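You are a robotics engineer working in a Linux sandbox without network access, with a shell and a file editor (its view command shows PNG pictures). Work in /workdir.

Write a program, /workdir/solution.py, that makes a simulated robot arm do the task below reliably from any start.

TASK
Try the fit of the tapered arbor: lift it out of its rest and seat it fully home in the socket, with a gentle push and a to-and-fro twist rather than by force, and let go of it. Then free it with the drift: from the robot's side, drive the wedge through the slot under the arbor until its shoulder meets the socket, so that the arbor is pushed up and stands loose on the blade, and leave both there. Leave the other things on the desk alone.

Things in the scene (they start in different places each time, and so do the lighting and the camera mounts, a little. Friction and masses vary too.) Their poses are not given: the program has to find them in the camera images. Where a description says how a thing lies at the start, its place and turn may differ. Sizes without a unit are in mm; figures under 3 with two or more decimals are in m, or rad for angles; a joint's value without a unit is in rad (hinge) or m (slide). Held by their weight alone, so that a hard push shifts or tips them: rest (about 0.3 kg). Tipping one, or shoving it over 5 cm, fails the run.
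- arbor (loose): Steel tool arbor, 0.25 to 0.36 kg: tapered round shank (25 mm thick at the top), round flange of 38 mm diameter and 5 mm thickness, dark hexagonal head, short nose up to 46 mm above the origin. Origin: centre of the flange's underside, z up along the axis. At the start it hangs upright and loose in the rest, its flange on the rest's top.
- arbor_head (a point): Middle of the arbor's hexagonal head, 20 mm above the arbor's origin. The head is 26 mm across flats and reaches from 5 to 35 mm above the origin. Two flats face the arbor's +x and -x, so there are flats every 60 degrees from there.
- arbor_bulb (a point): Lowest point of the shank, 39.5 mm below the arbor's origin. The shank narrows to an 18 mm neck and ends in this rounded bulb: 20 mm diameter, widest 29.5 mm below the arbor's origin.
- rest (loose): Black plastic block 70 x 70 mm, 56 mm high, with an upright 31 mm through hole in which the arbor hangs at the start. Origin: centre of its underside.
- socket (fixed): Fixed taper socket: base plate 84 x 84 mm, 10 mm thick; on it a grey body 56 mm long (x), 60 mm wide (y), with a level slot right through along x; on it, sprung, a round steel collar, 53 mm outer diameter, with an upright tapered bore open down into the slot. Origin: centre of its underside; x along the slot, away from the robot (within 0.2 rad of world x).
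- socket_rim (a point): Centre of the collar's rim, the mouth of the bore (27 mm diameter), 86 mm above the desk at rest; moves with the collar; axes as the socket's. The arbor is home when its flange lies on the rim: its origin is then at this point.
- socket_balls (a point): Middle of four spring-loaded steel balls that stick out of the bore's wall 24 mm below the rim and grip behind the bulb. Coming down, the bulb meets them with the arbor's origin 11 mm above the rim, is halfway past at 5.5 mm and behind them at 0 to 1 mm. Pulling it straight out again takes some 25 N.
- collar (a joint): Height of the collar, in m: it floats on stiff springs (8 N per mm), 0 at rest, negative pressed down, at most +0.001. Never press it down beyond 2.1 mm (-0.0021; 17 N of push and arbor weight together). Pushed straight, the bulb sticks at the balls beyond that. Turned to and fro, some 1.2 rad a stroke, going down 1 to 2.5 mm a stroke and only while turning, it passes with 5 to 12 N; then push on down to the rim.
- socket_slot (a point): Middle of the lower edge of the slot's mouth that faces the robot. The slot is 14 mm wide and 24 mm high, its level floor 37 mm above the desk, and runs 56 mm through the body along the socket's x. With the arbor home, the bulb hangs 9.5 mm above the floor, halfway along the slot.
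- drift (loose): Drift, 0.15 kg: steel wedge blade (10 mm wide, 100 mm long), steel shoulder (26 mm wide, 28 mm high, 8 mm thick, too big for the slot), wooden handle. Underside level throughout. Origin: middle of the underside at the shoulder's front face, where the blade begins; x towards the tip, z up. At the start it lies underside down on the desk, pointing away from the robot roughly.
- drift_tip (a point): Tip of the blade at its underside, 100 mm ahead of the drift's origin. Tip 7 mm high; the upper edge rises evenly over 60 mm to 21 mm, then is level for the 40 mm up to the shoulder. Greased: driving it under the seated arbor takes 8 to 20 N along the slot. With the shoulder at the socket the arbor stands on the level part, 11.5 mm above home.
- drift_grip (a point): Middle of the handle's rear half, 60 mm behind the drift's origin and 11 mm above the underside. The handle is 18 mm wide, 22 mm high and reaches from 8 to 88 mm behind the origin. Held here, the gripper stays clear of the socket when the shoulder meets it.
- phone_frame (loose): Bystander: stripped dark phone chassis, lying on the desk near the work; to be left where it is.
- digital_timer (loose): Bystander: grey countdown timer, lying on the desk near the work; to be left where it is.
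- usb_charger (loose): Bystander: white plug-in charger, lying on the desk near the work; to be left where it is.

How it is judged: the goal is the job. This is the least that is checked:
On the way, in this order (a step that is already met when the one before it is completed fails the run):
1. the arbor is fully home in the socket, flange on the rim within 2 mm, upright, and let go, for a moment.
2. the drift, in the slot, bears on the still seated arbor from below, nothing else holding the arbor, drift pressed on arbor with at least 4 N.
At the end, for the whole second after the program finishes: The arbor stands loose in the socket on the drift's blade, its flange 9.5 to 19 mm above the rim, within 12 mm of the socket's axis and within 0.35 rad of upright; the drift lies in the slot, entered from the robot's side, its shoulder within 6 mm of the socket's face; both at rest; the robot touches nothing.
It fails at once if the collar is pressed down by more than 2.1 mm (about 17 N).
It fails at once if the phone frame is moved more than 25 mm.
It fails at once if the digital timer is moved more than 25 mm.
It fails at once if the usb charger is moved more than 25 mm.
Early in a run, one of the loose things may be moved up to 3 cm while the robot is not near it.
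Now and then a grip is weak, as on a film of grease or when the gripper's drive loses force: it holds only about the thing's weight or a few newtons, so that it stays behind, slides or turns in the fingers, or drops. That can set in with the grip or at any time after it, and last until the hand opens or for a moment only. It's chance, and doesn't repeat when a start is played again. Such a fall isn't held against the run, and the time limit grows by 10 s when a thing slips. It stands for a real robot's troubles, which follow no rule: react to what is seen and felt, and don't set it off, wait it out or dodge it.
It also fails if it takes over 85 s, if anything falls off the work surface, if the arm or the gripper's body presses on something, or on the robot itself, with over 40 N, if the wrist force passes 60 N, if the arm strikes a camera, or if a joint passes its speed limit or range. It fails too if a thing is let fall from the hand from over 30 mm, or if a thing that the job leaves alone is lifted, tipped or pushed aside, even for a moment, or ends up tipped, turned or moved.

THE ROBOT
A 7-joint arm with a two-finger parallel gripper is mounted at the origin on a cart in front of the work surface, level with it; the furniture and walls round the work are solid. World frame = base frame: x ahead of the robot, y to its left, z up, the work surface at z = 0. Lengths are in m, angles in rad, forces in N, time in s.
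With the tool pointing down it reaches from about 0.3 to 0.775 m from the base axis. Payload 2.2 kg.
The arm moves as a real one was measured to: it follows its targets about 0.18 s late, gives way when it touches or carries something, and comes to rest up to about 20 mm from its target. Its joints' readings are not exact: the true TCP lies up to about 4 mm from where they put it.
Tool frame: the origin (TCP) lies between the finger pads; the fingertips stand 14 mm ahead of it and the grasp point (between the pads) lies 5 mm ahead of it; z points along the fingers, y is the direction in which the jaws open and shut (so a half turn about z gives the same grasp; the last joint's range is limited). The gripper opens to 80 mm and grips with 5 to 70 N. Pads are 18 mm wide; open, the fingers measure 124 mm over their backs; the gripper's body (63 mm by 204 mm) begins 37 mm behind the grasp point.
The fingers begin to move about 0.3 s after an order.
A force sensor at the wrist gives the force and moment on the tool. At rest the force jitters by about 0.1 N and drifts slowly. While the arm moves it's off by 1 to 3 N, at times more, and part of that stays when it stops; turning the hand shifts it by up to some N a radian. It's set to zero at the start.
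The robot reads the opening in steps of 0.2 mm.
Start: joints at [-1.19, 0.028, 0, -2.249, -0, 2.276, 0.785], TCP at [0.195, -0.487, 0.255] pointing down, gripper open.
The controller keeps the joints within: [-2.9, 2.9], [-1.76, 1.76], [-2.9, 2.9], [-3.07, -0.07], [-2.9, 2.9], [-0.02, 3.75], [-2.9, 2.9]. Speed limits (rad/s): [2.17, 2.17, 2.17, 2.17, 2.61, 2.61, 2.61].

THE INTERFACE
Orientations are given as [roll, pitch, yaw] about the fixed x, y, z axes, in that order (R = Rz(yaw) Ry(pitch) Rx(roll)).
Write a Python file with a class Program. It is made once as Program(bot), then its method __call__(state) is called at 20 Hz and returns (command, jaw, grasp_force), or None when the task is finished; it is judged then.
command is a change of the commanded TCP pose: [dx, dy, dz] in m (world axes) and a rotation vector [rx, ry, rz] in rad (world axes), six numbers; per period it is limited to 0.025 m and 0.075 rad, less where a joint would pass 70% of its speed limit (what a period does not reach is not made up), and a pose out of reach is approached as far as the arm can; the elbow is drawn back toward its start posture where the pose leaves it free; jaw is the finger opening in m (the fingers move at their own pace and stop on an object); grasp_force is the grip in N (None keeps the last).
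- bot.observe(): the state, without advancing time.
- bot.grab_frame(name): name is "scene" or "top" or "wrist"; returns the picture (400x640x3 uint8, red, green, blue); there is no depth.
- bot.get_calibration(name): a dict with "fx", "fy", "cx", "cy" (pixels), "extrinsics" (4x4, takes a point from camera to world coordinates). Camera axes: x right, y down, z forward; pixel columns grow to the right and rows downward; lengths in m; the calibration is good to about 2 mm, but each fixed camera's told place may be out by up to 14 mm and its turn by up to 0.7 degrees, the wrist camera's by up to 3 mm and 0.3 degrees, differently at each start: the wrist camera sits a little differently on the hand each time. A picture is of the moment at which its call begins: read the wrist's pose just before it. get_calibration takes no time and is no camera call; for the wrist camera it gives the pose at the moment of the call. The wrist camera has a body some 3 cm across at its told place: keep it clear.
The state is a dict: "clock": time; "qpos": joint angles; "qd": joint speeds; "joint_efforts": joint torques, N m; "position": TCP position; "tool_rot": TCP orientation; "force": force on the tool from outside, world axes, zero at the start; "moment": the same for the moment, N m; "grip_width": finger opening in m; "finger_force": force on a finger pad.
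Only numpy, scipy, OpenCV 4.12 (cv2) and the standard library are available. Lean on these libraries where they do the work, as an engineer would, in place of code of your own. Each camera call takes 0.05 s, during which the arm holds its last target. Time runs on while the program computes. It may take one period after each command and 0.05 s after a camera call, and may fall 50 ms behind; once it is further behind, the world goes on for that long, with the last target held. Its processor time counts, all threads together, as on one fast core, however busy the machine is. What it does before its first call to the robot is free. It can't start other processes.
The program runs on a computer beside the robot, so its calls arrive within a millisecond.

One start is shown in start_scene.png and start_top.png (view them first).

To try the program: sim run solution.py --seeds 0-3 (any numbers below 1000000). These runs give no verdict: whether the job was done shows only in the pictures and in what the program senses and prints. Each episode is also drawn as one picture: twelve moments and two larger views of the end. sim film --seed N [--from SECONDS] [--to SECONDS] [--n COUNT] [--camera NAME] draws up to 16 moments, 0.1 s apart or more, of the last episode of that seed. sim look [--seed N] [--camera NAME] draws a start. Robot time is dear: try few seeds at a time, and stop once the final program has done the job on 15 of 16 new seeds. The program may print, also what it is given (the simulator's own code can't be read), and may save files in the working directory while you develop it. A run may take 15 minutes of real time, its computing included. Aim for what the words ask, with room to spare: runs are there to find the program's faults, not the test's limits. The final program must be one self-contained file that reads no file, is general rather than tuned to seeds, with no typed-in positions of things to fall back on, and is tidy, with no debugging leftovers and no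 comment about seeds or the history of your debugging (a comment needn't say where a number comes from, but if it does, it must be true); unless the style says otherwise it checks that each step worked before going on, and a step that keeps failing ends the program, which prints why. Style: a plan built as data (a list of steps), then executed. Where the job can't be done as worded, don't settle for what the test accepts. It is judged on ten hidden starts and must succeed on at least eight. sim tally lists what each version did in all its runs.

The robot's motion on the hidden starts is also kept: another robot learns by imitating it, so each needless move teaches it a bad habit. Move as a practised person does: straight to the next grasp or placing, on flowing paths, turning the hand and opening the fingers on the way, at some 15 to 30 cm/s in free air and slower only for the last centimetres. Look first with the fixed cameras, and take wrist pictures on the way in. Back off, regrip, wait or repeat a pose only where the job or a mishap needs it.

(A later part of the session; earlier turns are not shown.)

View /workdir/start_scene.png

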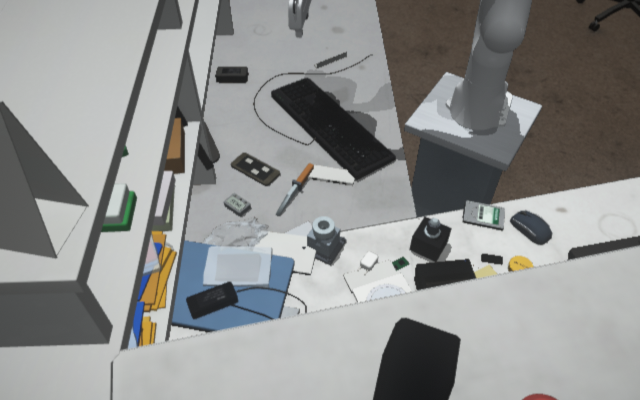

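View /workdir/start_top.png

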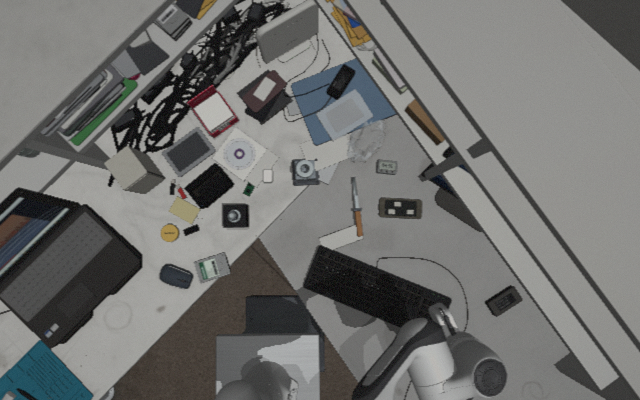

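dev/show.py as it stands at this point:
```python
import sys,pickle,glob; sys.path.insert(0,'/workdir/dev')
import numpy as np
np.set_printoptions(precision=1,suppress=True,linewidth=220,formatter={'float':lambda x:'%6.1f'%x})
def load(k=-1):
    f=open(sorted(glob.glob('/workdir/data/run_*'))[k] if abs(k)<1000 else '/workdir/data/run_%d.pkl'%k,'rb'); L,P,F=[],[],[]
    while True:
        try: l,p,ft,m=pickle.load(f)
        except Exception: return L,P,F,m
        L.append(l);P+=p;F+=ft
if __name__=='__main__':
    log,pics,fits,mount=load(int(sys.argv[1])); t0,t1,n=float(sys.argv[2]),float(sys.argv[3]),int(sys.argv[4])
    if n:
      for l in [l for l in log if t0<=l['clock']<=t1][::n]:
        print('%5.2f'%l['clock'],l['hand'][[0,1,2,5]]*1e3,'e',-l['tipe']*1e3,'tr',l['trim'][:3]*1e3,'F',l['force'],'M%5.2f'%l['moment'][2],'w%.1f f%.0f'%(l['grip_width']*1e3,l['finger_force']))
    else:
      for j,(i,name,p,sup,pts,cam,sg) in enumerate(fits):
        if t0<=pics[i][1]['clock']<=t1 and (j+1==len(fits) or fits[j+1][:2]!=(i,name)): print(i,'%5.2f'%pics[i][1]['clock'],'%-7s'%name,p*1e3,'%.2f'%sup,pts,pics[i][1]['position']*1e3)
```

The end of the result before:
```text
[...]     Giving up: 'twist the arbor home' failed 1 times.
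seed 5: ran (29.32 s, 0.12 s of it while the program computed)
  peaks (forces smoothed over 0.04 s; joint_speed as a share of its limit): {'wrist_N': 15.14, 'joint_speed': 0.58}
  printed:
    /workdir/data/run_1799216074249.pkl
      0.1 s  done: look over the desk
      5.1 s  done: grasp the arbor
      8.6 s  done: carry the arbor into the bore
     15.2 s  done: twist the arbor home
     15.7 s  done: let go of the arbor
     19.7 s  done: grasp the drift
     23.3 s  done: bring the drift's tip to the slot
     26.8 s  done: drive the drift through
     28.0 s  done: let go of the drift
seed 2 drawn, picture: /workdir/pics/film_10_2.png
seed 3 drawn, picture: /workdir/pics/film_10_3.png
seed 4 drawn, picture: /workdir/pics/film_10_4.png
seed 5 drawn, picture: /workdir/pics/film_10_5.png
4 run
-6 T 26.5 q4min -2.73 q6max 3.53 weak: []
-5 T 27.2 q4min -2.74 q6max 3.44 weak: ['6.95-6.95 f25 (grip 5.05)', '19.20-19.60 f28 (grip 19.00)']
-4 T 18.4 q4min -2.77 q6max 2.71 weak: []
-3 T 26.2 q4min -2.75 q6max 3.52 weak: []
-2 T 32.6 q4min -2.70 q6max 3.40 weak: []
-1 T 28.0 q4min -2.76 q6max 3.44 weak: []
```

```bash
cd /workdir; python3 dev/show.py -4 6 12 0; python3 dev/show.py -4 5 11 3; echo; python3 dev/show.py -2 6 22 0;  python3 dev/show.py -2 7 22 5
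```

```text
9  6.15 ARBOR   [  -2.8   -0.3  -15.8   -0.0   -1.3   -6.0] 0.49 336 [ 549.8   51.5  170.3]
9  6.15 SOCKET  [ 665.4  -73.7    0.8   -5.9   -4.4 -199.1] 0.49 323 [ 549.8   51.5  170.3]
10  6.45 ARBOR   [  -2.8   -0.3  -15.9   -0.0   -1.5   -7.7] 0.54 342 [ 590.2   10.4  170.1]
10  6.45 SOCKET  [ 666.0  -73.6    0.1   -8.7   -4.0 -207.8] 0.55 360 [ 590.2   10.4  170.1]
11  6.75 ARBOR   [  -2.8   -0.3  -15.8   -0.1   -1.6   -7.5] 0.51 345 [ 626.4  -26.0  176.6]
11  6.75 SOCKET  [ 666.6  -73.3   -0.3  -10.2   -2.9 -201.5] 0.59 335 [ 626.4  -26.0  176.6]
12  7.05 ARBOR   [  -2.8   -0.3  -15.9   -0.1   -1.7   -6.1] 0.50 344 [ 660.1  -64.6  178.2]
12  7.05 SOCKET  [ 667.0  -72.8   -1.3  -11.2   -0.5 -206.3] 0.56 355 [ 660.1  -64.6  178.2]
13  7.35 ARBOR   [  -2.9   -0.3  -16.0   -0.2   -1.7   -7.1] 0.50 344 [ 674.5  -76.2  166.1]
13  7.35 SOCKET  [ 667.6  -72.3   -1.0  -12.3   -2.6 -200.9] 0.52 350 [ 674.5  -76.2  166.1]
14  7.65 ARBOR   [  -2.9   -0.3  -16.0   -0.2   -1.7   -7.7] 0.50 343 [ 673.6  -72.2  153.7]
14  7.65 SOCKET  [ 667.5  -72.0   -0.7  -12.3   -2.2 -201.7] 0.51 339 [ 673.6  -72.2  153.7]
15  7.95 ARBOR   [  -2.9   -0.3  -16.0   -0.2   -1.8   -6.7] 0.48 344 [ 674.3  -69.6  148.7]
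15  7.95 SOCKET  [ 667.5  -71.7   -0.5  -11.6   -1.9 -200.1] 0.49 333 [ 674.3  -69.6  148.7]
16  8.25 ARBOR   [  -2.9   -0.3  -16.0   -0.2   -1.9   -7.5] 0.49 342 [ 673.5  -69.9  146.8]
16  8.25 SOCKET  [ 667.5  -71.6   -0.4  -11.8   -2.3 -200.5] 0.50 334 [ 673.5  -69.9  146.8]
17  8.55 ARBOR   [  -2.9   -0.3  -16.0   -0.2   -1.9   -7.9] 0.49 343 [ 670.8  -69.2  148.9]
17  8.55 SOCKET  [ 667.5  -71.6   -0.4  -11.4   -2.3 -199.3] 0.47 336 [ 670.8  -69.2  148.9]
18  8.85 ARBOR   [  -2.9   -0.3  -15.9   -0.2   -1.9   -6.4] 0.50 343 [ 668.5  -68.7  147.2]
18  8.85 SOCKET  [ 667.4  -71.7   -0.5  -12.3   -1.8 -199.4] 0.50 339 [ 668.5  -68.7  147.2]
19  9.15 ARBOR   [  -2.9   -0.3  -15.9   -0.3   -2.0   -5.9] 0.50 342 [ 664.8  -68.5  138.5]
19  9.15 SOCKET  [ 667.3  -71.4   -0.7  -12.0   -2.1 -198.5] 0.48 332 [ 664.8  -68.5  138.5]
20 10.70 ARBOR   [  -2.8   -0.3  -15.8   -0.3   -2.3   -7.9] 0.48 342 [ 665.2  -70.1  128.2]
21 11.95 ARBOR   [  -2.8   -0.3  -15.8   -0.4   -2.6   -8.8] 0.47 343 [ 665.9  -66.2  125.4]
 5.00 [ 496.0  120.3   71.6  297.0] e [   3.1    0.7   -4.0   -7.2    1.4    8.8] tr [  -2.5   -1.1    5.2] F [   4.6   -0.6   -1.5] M 0.07 w25.7 f70
 5.15 [ 495.3  120.6   73.3  284.9] e [   2.3    0.9   -3.5    1.2    0.7   -3.4] tr [  -3.5   -1.4    6.6] F [   4.3    0.2   -3.7] M 0.04 w25.7 f70
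 5.30 [ 492.2  119.0   81.9  281.7] e [  -0.7   -0.6   -3.3    5.7   -5.8   -6.6] tr [  -3.6   -1.4    7.5] F [   4.1   -0.5   -3.5] M 0.05 w25.7 f70
 5.45 [ 490.7  117.6   99.7  282.3] e [  -2.2   -2.0   -5.8    2.7   -6.7   -5.9] tr [  -3.3   -1.2    8.3] F [   3.5   -1.2   -4.5] M 0.05 w25.7 f70
 5.60 [ 491.0  116.2  126.6  287.4] e [  -3.5   -1.7   -5.2   -3.8   -2.0   -3.8] tr [  -2.8   -0.8    9.3] F [   3.9   -0.0   -3.0] M 0.04 w25.7 f70
 5.75 [ 497.7  110.3  152.3  305.7] e [  -6.4    2.7    3.4  -12.6   -6.7   -3.4] tr [  -1.8   -1.0    9.4] F [   3.5    0.3   -1.0] M 0.03 w25.7 f70
 5.90 [ 514.2   94.5  164.2  338.4] e [  -8.6    7.1    9.5  -17.5  -12.0   -5.6] tr [  -0.8   -1.8    8.3] F [   3.0   -0.2   -2.0] M 0.04 w25.7 f70
 6.05 [ 534.6   69.7  166.2  376.3] e [  -9.5    5.3    8.6  -14.7   -7.2   -7.6] tr [   0.4   -2.6    7.1] F [   4.6   -0.2   -3.1] M 0.06 w25.7 f70
 6.25 [ 565.3   34.4  164.7  427.6] e [  -7.3    0.7    3.2   -7.3    1.7   -9.4] tr [   1.8   -2.9    6.3] F [   4.7   -1.1   -2.6] M 0.07 w25.7 f70
 6.40 [ 584.0   15.9  164.4  458.5] e [  -2.8   -2.5    1.0   -4.0    4.3   -5.1] tr [   3.1   -3.0    6.0] F [   4.7   -0.8   -3.1] M 0.06 w25.7 f70
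 6.60 [ 609.4   -7.6  168.9  507.9] e [  -5.7    4.7    1.6   -2.3    4.2   -7.6] tr [   4.2   -3.6    5.7] F [   4.9   -0.4   -2.7] M 0.06 w25.7 f70
 6.75 [ 626.4  -26.0  171.6  540.1] e [  -2.8    1.9    2.5   -2.1    4.6    0.6] tr [   4.8   -4.2    5.4] F [   3.7    0.4   -2.6] M 0.07 w25.7 f70
 6.95 [ 650.3  -53.9  173.9  575.3] e [  -3.8    1.8    2.4   -0.9    4.0   -3.5] tr [   5.9   -4.9    4.6] F [   5.2    0.1   -1.8] M 0.05 w25.7 f70
 7.15 [ 668.6  -72.6  170.9  599.8] e [   2.7   -4.0    2.4    0.6    2.8    3.1] tr [   5.3   -3.6    3.8] F [   5.6   -1.6   -2.7] M 0.05 w25.7 f70
 7.30 [ 674.7  -76.4  164.1  605.7] e [   6.7   -5.7    0.4    3.0    2.7    5.9] tr [   3.4   -1.7    3.1] F [   6.5   -0.5   -2.1] M 0.06 w25.7 f70
 7.50 [ 672.6  -74.4  153.2  607.3] e [   3.9   -3.9    0.9   15.0   12.8    7.3] tr [   1.2    0.3    2.9] F [   4.2   -0.4   -3.2] M 0.04 w25.7 f70
 7.65 [ 673.5  -72.1  148.7  609.5] e [   4.4   -1.9    0.6   13.8    8.7    9.5] tr [  -0.2    1.3    2.7] F [   4.7    0.2   -2.8] M 0.05 w25.7 f70
 7.85 [ 674.4  -69.7  144.6  612.1] e [   4.8   -0.1   -0.8    8.6    1.7   12.1] tr [  -2.7    1.5    2.7] F [   5.4    0.0   -3.1] M 0.05 w25.7 f70
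 8.05 [ 674.1  -69.7  143.0  611.2] e [   4.3   -0.4   -2.6    5.1    0.3   11.2] tr [  -4.9    1.6    3.7] F [   5.2    0.1   -3.0] M 0.06 w25.7 f70
 8.20 [ 673.8  -69.9  142.1  610.0] e [   4.0   -0.7   -3.6    3.9   -0.1   10.0] tr [  -6.4    1.8    5.0] F [   5.3   -0.0   -3.1] M 0.05 w25.7 f70
 8.40 [ 672.1  -69.6  142.1  608.8] e [   2.4   -0.6   -3.8    2.9   -0.3    8.8] tr [  -7.9    2.2    6.9] F [   4.8    0.2   -3.1] M 0.05 w25.7 f70
 8.55 [ 670.8  -69.2  143.9  608.3] e [   1.0   -0.3   -1.9    2.1   -0.2    8.3] tr [  -8.5    2.3    7.9] F [   4.8   -0.0   -3.2] M 0.05 w25.7 f70
 8.75 [ 669.6  -68.8  144.3  607.3] e [  -0.2    0.0    1.9    0.7   -0.8    7.3] tr [  -8.6    2.4    7.5] F [   5.0   -0.3   -2.8] M 0.05 w25.7 f70
 8.95 [ 666.5  -68.6  138.7  605.9] e [  -3.3    0.2    3.2    0.0   -1.1    5.9] tr [  -7.6    2.3    6.4] F [   5.3   -0.2   -2.7] M 0.05 w25.7 f70
 9.10 [ 664.6  -68.5  134.5  605.3] e [  -5.2    0.2    4.0   -2.1   -3.0    5.3] tr [  -5.8    2.2    4.9] F [   6.1   -0.5   -1.2] M 0.05 w25.7 f70
 9.30 [ 665.2  -68.5  127.8  604.3] e [  -4.5    0.3    7.2   -4.7   -6.2    4.3] tr [  -3.7    2.1    1.8] F [   6.4   -0.5   -2.1] M 0.05 w25.7 f70
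 9.45 [ 665.2  -68.5  119.8  603.3] e [  -4.6    0.3    3.1   -4.2   -6.1    3.3] tr [  -2.6    2.1    1.6] F [   6.8   -0.2    2.0] M 0.04 w25.7 f70
 9.60 [ 665.6  -68.4  119.3  600.5] e [  -4.1    0.3    5.6   -5.7   -7.3    1.1] tr [  -2.6    2.1   10.2] F [   3.3   -0.4    4.5] M 0.07 w25.7 f70
 9.75 [ 665.7  -68.7  120.0  570.7] e [  -3.9   -0.0    6.7   -5.5   -8.5    5.2] tr [  -2.6    2.1   15.3] F [   4.6   -0.7    1.1] M 0.08 w25.7 f70
 9.90 [ 666.0  -69.4  120.4  466.7] e [  -3.8   -0.5    7.2   -4.8   -9.5   28.3] tr [  -2.6    2.1   16.6] F [   3.6   -1.0   -1.1] M 0.07 w25.7 f70
10.05 [ 665.7  -69.5  120.7  292.2] e [  -4.4   -0.1    7.5   -2.2   -6.8   51.0] tr [  -2.6    2.1   16.3] F [   3.5   -0.8   -3.1] M 0.04 w25.7 f70
10.20 [ 665.5  -69.1  121.0   91.2] e [  -4.7    0.9    7.8   -1.3   -5.6   57.0] tr [  -2.6    2.1   15.7] F [   4.8   -0.2   -2.4] M 0.04 w25.7 f70
10.35 [ 665.4  -69.5  121.6 -115.9] e [  -4.8    1.1    8.4   -0.1   -6.0   56.9] tr [  -2.6    2.1   15.0] F [   4.0   -0.9   -3.8] M 0.03 w25.7 f70
10.50 [ 665.3  -69.8  122.4 -323.6] e [  -4.8    1.3    9.2    2.6   -5.7   56.2] tr [  -2.6    2.1   14.1] F [   3.1   -1.3   -3.5] M 0.01 w25.7 f70
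10.65 [ 665.2  -70.1  123.1 -515.6] e [  -4.7    1.6    9.9    4.2   -4.9   56.0] tr [  -2.6    2.1   13.3] F [   3.1   -1.4   -3.2] M-0.02 w25.7 f70
10.85 [ 665.1  -70.0  123.0 -618.5] e [  -4.7    1.8    9.8    3.3   -4.7   -2.9] tr [  -2.6    2.1   12.7] F [   3.3   -0.8   -2.6] M-0.03 w25.7 f70
11.00 [ 665.1  -69.3  122.9 -575.9] e [  -4.8    2.2    9.7    3.1   -4.2  -59.9] tr [  -2.6    2.1   12.2] F [   3.8   -1.4   -2.2] M-0.04 w25.7 f70

9  6.26 ARBOR   [  -2.0   -0.3  -16.4   -0.0   -1.5   -5.1] 0.37 323 [ 574.8  -34.4  168.8]
9  6.26 SOCKET  [ 654.3 -151.7    1.3   -3.1    0.8   -1.9] 0.51 344 [ 574.8  -34.4  168.8]
10  6.56 ARBOR   [  -2.1   -0.4  -16.6   -0.1   -1.2   -6.3] 0.37 335 [ 607.0  -77.2  173.2]
10  6.56 SOCKET  [ 655.1 -152.8   -0.1   -8.5    2.7   -0.1] 0.47 345 [ 607.0  -77.2  173.2]
11  6.86 ARBOR   [  -1.9   -0.3  -16.4   -0.1   -0.9   -4.7] 0.40 335 [ 636.5 -120.8  177.8]
11  6.86 SOCKET  [ 656.3 -152.5   -0.9   -7.8    1.5   -5.1] 0.46 358 [ 636.5 -120.8  177.8]
12  7.16 ARBOR   [  -2.1   -0.3  -16.6   -0.1   -0.6   -5.8] 0.37 336 [ 659.1 -154.2  176.1]
12  7.16 SOCKET  [ 656.4 -151.6   -2.1   -5.9    3.2   -3.0] 0.34 355 [ 659.1 -154.2  176.1]
13  7.46 ARBOR   [  -2.0   -0.3  -16.5   -0.2   -0.3   -4.0] 0.36 334 [ 661.2 -155.5  160.9]
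13  7.46 SOCKET  [ 656.4 -151.8   -2.0   -3.5    2.3   -6.5] 0.29 349 [ 661.2 -155.5  160.9]
14  7.76 ARBOR   [  -1.9   -0.3  -16.4   -0.2   -0.0   -7.1] 0.37 334 [ 661.7 -150.9  150.5]
14  7.76 SOCKET  [ 656.5 -151.3   -1.2   -6.0    3.2   -4.4] 0.33 339 [ 661.7 -150.9  150.5]
15  8.06 ARBOR   [  -0.4   -0.1  -11.5   -0.2   -0.0    0.5] 0.12 170 [ 660.6 -150.4  146.4]
15  8.06 SOCKET  [ 656.5 -151.1   -1.4   -6.2    3.6   -1.1] 0.32 336 [ 660.6 -150.4  146.4]
16  8.36 ARBOR   [  -0.9   -0.2  -11.8   -0.3    0.2   -1.7] 0.11 170 [ 658.0 -150.7  141.4]
16  8.36 SOCKET  [ 656.6 -150.9   -1.2   -5.8    3.5   -2.6] 0.32 332 [ 658.0 -150.7  141.4]
17  8.66 ARBOR   [  -1.9   -0.2  -12.6   -0.3    0.5   -1.0] 0.10 170 [ 654.6 -148.6  133.0]
17  8.66 SOCKET  [ 656.6 -150.7   -1.3   -6.3    3.8   -1.5] 0.33 328 [ 654.6 -148.6  133.0]
18 10.11 ARBOR   [  -2.4   -0.1  -12.8   -0.4    0.7    0.9] 0.09 169 [ 654.9 -150.0  127.2]
19 11.31 ARBOR   [  -2.8   -0.2  -13.5   -0.4    1.0    2.8] 0.12 170 [ 656.4 -145.1  125.7]
20 12.46 ARBOR   [  -2.8   -0.1  -13.3   -0.5    1.2    1.8] 0.10 169 [ 655.8 -150.2  126.0]
21 13.61 ARBOR   [  -2.1   -0.3  -11.9   -0.5    1.6   -7.7] 0.12 171 [ 656.4 -146.5  124.4]
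22 14.76 ARBOR   [  -2.6   -0.2  -12.8   -0.6    1.6   -0.3] 0.10 169 [ 656.1 -148.6  121.2]
23 15.91 ARBOR   [  -2.5   -0.2  -13.0   -0.6    1.8   -2.5] 0.11 169 [ 657.8 -146.0  120.8]
24 17.06 ARBOR   [  -2.4   -0.1  -12.8   -0.6    1.8   -0.5] 0.10 169 [ 657.2 -148.4  119.4]
25 18.21 ARBOR   [  -2.7   -0.2  -12.9   -0.7    2.0   -3.0] 0.11 169 [ 658.0 -147.8  116.8]
26 19.36 ARBOR   [  -2.8   -0.2  -13.2   -0.7    1.9   -0.9] 0.09 169 [ 657.9 -148.3  115.1]
27 20.51 ARBOR   [  -2.3   -0.3  -12.2   -0.7    2.2   -3.0] 0.13 169 [ 658.0 -147.4  112.7]
28 21.56 DRIFT   [ 550.9 -321.6    0.0    0.0    0.0  286.9] 0.79 288 [ 658.1 -148.1  106.3]
29 21.96 ARBOR   [ 656.6 -146.9   85.9    0.0    0.0 -596.9] 0.33 407 [ 657.8 -147.7  106.4]
29 21.96 SOCKET  [ 656.6 -147.7   -0.0    0.0    0.0   -4.5] 0.27 279 [ 657.8 -147.7  106.4]
 7.01 [ 650.3 -142.1  174.0  586.3] e [  -0.7   -0.2    2.1    0.7    4.0   -2.4] tr [   4.9   -5.3    3.8] F [  -0.7   -1.4   -2.7] M 0.01 w25.7 f70
 7.31 [ 662.5 -156.8  163.6  605.9] e [   5.5   -6.2    2.1    5.1    3.9    5.9] tr [   2.4   -1.8    2.5] F [  -1.7   -0.9   -3.4] M-0.01 w25.7 f70
 7.61 [ 661.2 -153.0  149.7  609.1] e [   3.4   -2.9    1.4   14.9    8.5    9.1] tr [  -0.4    1.3    1.8] F [  -2.0   -0.5   -2.9] M 0.00 w25.7 f70
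 7.91 [ 661.1 -149.8  142.8  612.3] e [   3.0    0.1   -2.1    7.4   -0.3   12.3] tr [  -2.9    1.9    2.3] F [  -2.0   -0.5   -2.9] M 0.00 w25.7 f70
 8.21 [ 659.5 -151.0  139.5  609.4] e [   1.5   -0.9   -1.5    3.5   -1.0    9.4] tr [  -4.5    2.2    4.1] F [  -2.2   -0.9   -3.2] M-0.01 w25.7 f70
 8.51 [ 655.5 -149.5  131.7  609.1] e [  -2.6    0.3    2.3    1.7   -1.1    9.1] tr [  -4.0    2.5    3.9] F [  -1.8   -0.5   -3.1] M-0.00 w25.7 f70
 8.81 [ 654.6 -148.3  122.0  608.8] e [  -3.6    1.1    4.3   -0.8   -3.1    8.8] tr [  -1.5    1.8    1.2] F [  -1.3   -0.5   -2.4] M 0.00 w25.7 f70
 9.06 [ 654.8 -148.3  119.9  601.1] e [  -3.5    0.8    6.4   -1.7   -3.5    5.7] tr [  -1.5    1.8   10.3] F [  -3.3    0.4    3.2] M 0.03 w25.7 f70
 9.31 [ 655.0 -149.3  120.7  469.6] e [  -3.4   -0.2    7.7   -3.1   -3.9   31.2] tr [  -1.5    1.8   14.3] F [  -1.9   -1.2   -0.3] M 0.03 w25.7 f70
 9.56 [ 655.3 -149.5  121.2  161.9] e [  -3.4    0.2    8.2   -5.8   -4.1   58.7] tr [  -1.5    1.8   14.2] F [  -1.4   -1.0   -2.2] M 0.01 w25.7 f70
 9.81 [ 655.9 -149.0  122.5 -182.5] e [  -2.8    1.3    9.5   -4.3   -8.7   59.3] tr [  -1.5    1.8   13.3] F [  -1.0    0.3   -2.9] M 0.01 w25.7 f70
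10.06 [ 655.0 -150.0  122.4 -513.4] e [  -3.6    0.9    9.4   -1.0   -7.0   58.2] tr [  -1.5    1.8   12.2] F [  -0.8    0.7   -3.3] M-0.03 w25.7 f70
10.36 [ 654.6 -149.3  121.4 -604.5] e [  -4.0    1.7    8.4   -1.1   -4.8  -31.5] tr [  -1.5    1.8   11.1] F [  -1.0   -0.7   -3.0] M-0.05 w25.7 f70
10.61 [ 655.5 -146.0  120.5 -344.4] e [  -3.2    4.3    7.5    1.1   -1.2 -101.2] tr [  -1.5    1.8   11.9] F [  -1.0    0.0   -0.5] M-0.02 w25.7 f70
10.86 [ 656.6 -145.4  120.4   -1.2] e [  -2.0    4.3    7.5    0.6   -1.5 -103.0] tr [  -1.5    1.8   12.0] F [  -0.4    0.9   -0.8] M-0.01 w25.7 f70
11.11 [ 656.8 -145.0  120.5  345.3] e [  -1.6    4.1    7.5   -1.9   -0.3 -101.2] tr [  -1.5    1.8   12.3] F [  -1.4    0.0   -1.2] M-0.01 w25.7 f70
11.41 [ 656.2 -145.3  120.7  566.3] e [  -2.0    3.5    7.7    0.7    0.8  -48.8] tr [  -1.5    1.8   11.9] F [  -1.6   -0.4   -2.1] M 0.00 w25.7 f70
11.66 [ 655.6 -147.4  120.5  438.0] e [  -2.8    1.8    7.5   -0.1    2.2   56.8] tr [  -1.5    1.8   11.5] F [  -1.4   -0.4   -0.7] M 0.02 w25.7 f70
11.91 [ 655.5 -149.8  120.7  110.5] e [  -3.2    0.0    7.7   -1.1    1.6   74.3] tr [  -1.5    1.8   11.7] F [  -0.3   -0.6   -1.0] M 0.01 w25.7 f70
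12.16 [ 655.7 -149.9  121.2 -235.7] e [  -3.1    0.6    8.2    0.5   -0.2   73.1] tr [  -1.5    1.8   11.0] F [  -0.9   -0.0   -2.9] M 0.01 w25.7 f70
12.41 [ 655.8 -150.2  121.1 -545.0] e [  -2.9    0.8    8.1    0.4   -1.0   68.2] tr [  -1.5    1.8   10.5] F [  -0.4   -0.1   -2.2] M-0.03 w25.7 f70
12.71 [ 655.9 -149.4  120.9 -560.0] e [  -2.8    1.4    7.9    0.1   -1.0  -44.1] tr [  -1.5    1.8    9.8] F [  -0.9    0.3   -2.1] M-0.05 w25.7 f70
12.96 [ 656.4 -146.5  119.8 -268.2] e [  -2.4    3.6    6.8    0.9    1.6  -94.0] tr [  -1.5    1.8    8.9] F [   2.5   -0.5   -2.7] M-0.03 w25.7 f70
13.21 [ 656.2 -146.8  119.4   76.0] e [  -2.4    2.6    6.4    0.9    2.4  -94.8] tr [  -1.5    1.8    8.0] F [   1.5   -0.4   -3.0] M-0.03 w25.7 f70
13.46 [ 656.5 -146.4  119.5  418.3] e [  -1.9    2.6    6.5   -0.0    2.2  -94.1] tr [  -1.5    1.8    7.0] F [   2.4   -1.3   -2.6] M-0.01 w25.7 f70
13.76 [ 656.4 -146.7  119.3  573.5] e [  -1.9    2.2    6.3    1.9    0.6    0.8] tr [  -1.5    1.8    5.9] F [   1.3   -2.0   -2.3] M-0.01 w25.7 f70
14.01 [ 656.1 -148.6  118.9  384.4] e [  -2.5    0.7    5.9    0.3    1.6   72.2] tr [  -1.5    1.8    5.4] F [   1.5   -0.6   -1.9] M 0.01 w25.7 f70
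14.26 [ 656.1 -148.5  117.9   48.6] e [  -2.7    1.4    4.9   -0.9    1.9   81.4] tr [  -1.5    1.8    4.7] F [   1.6   -0.5   -3.1] M 0.00 w25.7 f70
14.51 [ 656.1 -148.7  117.1 -298.0] e [  -2.6    1.9    4.1   -0.4    1.1   79.8] tr [  -1.5    1.8    3.7] F [   1.6    0.5   -2.6] M 0.01 w25.7 f70
14.76 [ 656.1 -148.6  116.2 -570.7] e [  -2.5    2.4    3.2   -2.3   -0.0   66.0] tr [  -1.5    1.8    2.9] F [   2.0    0.3   -2.3] M-0.05 w25.7 f70
15.06 [ 656.2 -147.5  115.7 -510.2] e [  -2.5    3.2    2.7   -1.5    1.1  -60.0] tr [  -1.5    1.8    2.2] F [   0.9   -1.7   -1.8] M-0.05 w25.7 f70
15.31 [ 657.0 -147.0  115.1 -196.5] e [  -1.7    3.1    2.2    2.5   -0.3  -91.3] tr [  -1.5    1.8    3.6] F [   1.0   -0.3   -1.1] M-0.04 w25.7 f70
15.56 [ 657.4 -146.5  115.3  149.4] e [  -1.1    2.9    2.3    2.0   -1.4  -90.4] tr [  -1.5    1.8    3.3] F [   1.9   -0.9   -1.7] M-0.04 w25.7 f70
15.81 [ 657.8 -145.9  115.9  481.3] e [  -0.4    3.0    2.9   -0.5   -2.4  -88.6] tr [  -1.5    1.8    2.9] F [  -0.0   -0.6   -2.2] M 0.01 w25.7 f70
16.11 [ 657.7 -146.2  115.8  571.7] e [  -0.5    2.8    2.8    0.3   -3.5   42.9] tr [  -1.5    1.8    2.4] F [  -0.6   -0.4   -2.0] M 0.03 w25.7 f70
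16.36 [ 656.8 -148.3  114.4  323.5] e [  -1.8    1.1    1.4    0.5    0.0   80.3] tr [  -1.5    1.8    2.4] F [   0.4   -1.2   -0.8] M 0.02 w25.7 f70
16.61 [ 657.0 -148.3  114.3  -17.5] e [  -1.8    1.8    1.3   -0.5    0.7   84.3] tr [  -1.5    1.8    2.4] F [   0.9   -0.2   -0.9] M 0.01 w25.7 f70
16.86 [ 657.1 -148.5  114.5 -363.7] e [  -1.6    2.2    1.5    1.1   -0.4   82.7] tr [  -1.5    1.8    2.1] F [   0.5    0.9   -2.4] M-0.01 w25.7 f70
17.16 [ 657.2 -148.3  114.3 -584.1] e [  -1.4    2.7    1.3   -0.8   -1.3   31.0] tr [  -1.5    1.8    1.7] F [   1.0    0.5   -1.7] M-0.01 w25.7 f70
17.41 [ 657.4 -147.3  114.0 -453.5] e [  -1.4    3.3    1.1   -0.7   -0.5  -72.3] tr [  -1.5    1.8    1.3] F [   2.5   -0.9   -1.7] M-0.06 w25.7 f70
17.66 [ 657.8 -147.3  113.7 -125.8] e [  -1.0    2.6    0.7   -0.5    0.4  -89.6] tr [  -1.5    1.8   -1.0] F [   2.3   -1.3   -1.3] M-0.03 w25.7 f70
17.91 [ 657.8 -147.2  113.5  220.5] e [  -0.7    2.1    0.5   -1.4    1.0  -88.3] tr [  -1.5    1.8   -6.6] F [   1.3   -1.0   -1.0] M-0.04 w25.7 f70
18.16 [ 657.9 -147.7  112.0  529.9] e [  -0.3    1.1   -1.0   -2.9    0.6  -83.3] tr [  -1.5    1.8  -11.1] F [   1.8   -2.3    1.9] M-0.01 w25.7 f70
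18.46 [ 657.9 -148.1  111.6  547.8] e [  -0.4    0.9   -1.4   -1.8   -0.8   31.9] tr [  -1.5    1.8  -11.6] F [   1.3   -0.2    2.2] M 0.10 w25.7 f70
18.71 [ 657.9 -148.3  110.8  261.6] e [  -0.8    1.3   -2.2    2.5   -2.6   87.4] tr [  -1.5    1.8  -13.8] F [   0.4    0.1    3.4] M 0.10 w25.7 f70
18.96 [ 657.9 -148.3  110.6  -81.4] e [  -0.9    1.9   -2.4    3.2   -1.2   89.4] tr [  -1.5    1.8  -15.6] F [   1.1    0.4    4.4] M 0.12 w25.7 f70
19.21 [ 657.9 -148.4  110.3 -422.9] e [  -0.8    2.4   -2.7    4.8   -0.4   89.5] tr [  -1.5    1.8  -17.3] F [   0.8    0.4    5.4] M 0.13 w25.7 f70
19.51 [ 657.9 -148.2  110.0 -578.8] e [  -0.7    2.7   -3.0    2.0   -0.8   -6.0] tr [  -1.5    1.8  -17.8] F [   0.0    0.1    5.9] M 0.04 w25.7 f70
19.76 [ 658.0 -147.7  109.6 -397.8] e [  -0.7    2.7   -3.4   -3.1   -0.9  -85.6] tr [  -1.5    1.8  -18.2] F [   0.7   -0.5    7.5] M-0.18 w25.7 f70
20.01 [ 658.0 -147.6  109.0  -62.2] e [  -0.7    2.1   -4.0   -3.8    1.6  -95.0] tr [  -1.5    1.8  -18.6] F [  -0.4    0.3    6.9] M-0.16 w25.7 f70
20.26 [ 658.0 -147.4  108.5  284.6] e [  -0.4    1.8   -4.5   -3.7    2.9  -93.2] tr [  -1.5    1.8  -20.5] F [   0.3   -1.1    5.1] M-0.18 w25.7 f70
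20.51 [ 658.0 -147.4  107.7  557.7] e [  -0.2    1.4   -5.3   -1.7    2.1  -79.0] tr [  -1.5    1.8  -21.8] F [  -0.6   -0.8    6.7] M-0.10 w25.7 f70
20.81 [ 657.9 -147.9  107.4  507.8] e [  -0.5    1.2   -5.6    0.0    0.5   57.6] tr [  -1.5    1.8  -22.3] F [  -1.0   -0.2    6.4] M 0.21 w25.7 f70
21.06 [ 657.9 -148.6  106.2  197.2] e [  -0.9    1.1   -6.7    3.4   -1.3   92.0] tr [  -1.5    1.8  -23.0] F [  -0.9   -0.3    5.1] M 0.15 w25.7 f70
21.31 [ 657.7 -148.4  104.3 -149.8] e [  -1.1    1.9   -8.7    3.6    0.5   90.0] tr [  -1.5    1.8  -23.4] F [   0.3    0.3    4.0] M 0.09 w25.7 f70
21.56 [ 658.1 -148.1  101.3 -482.0] e [   0.1    0.0   -0.1    3.1   -1.0   87.9] tr [  -1.2    1.8    1.7] F [  -0.1    0.9    5.9] M 0.10 w25.7 f70
21.86 [ 658.4 -147.8  101.9 -601.1] e [   0.4    0.3    0.5   -2.8   -4.2    6.2] tr [  -1.5    1.6    1.3] F [  -0.2    0.4   -0.0] M-0.01 w27.7 f0
```

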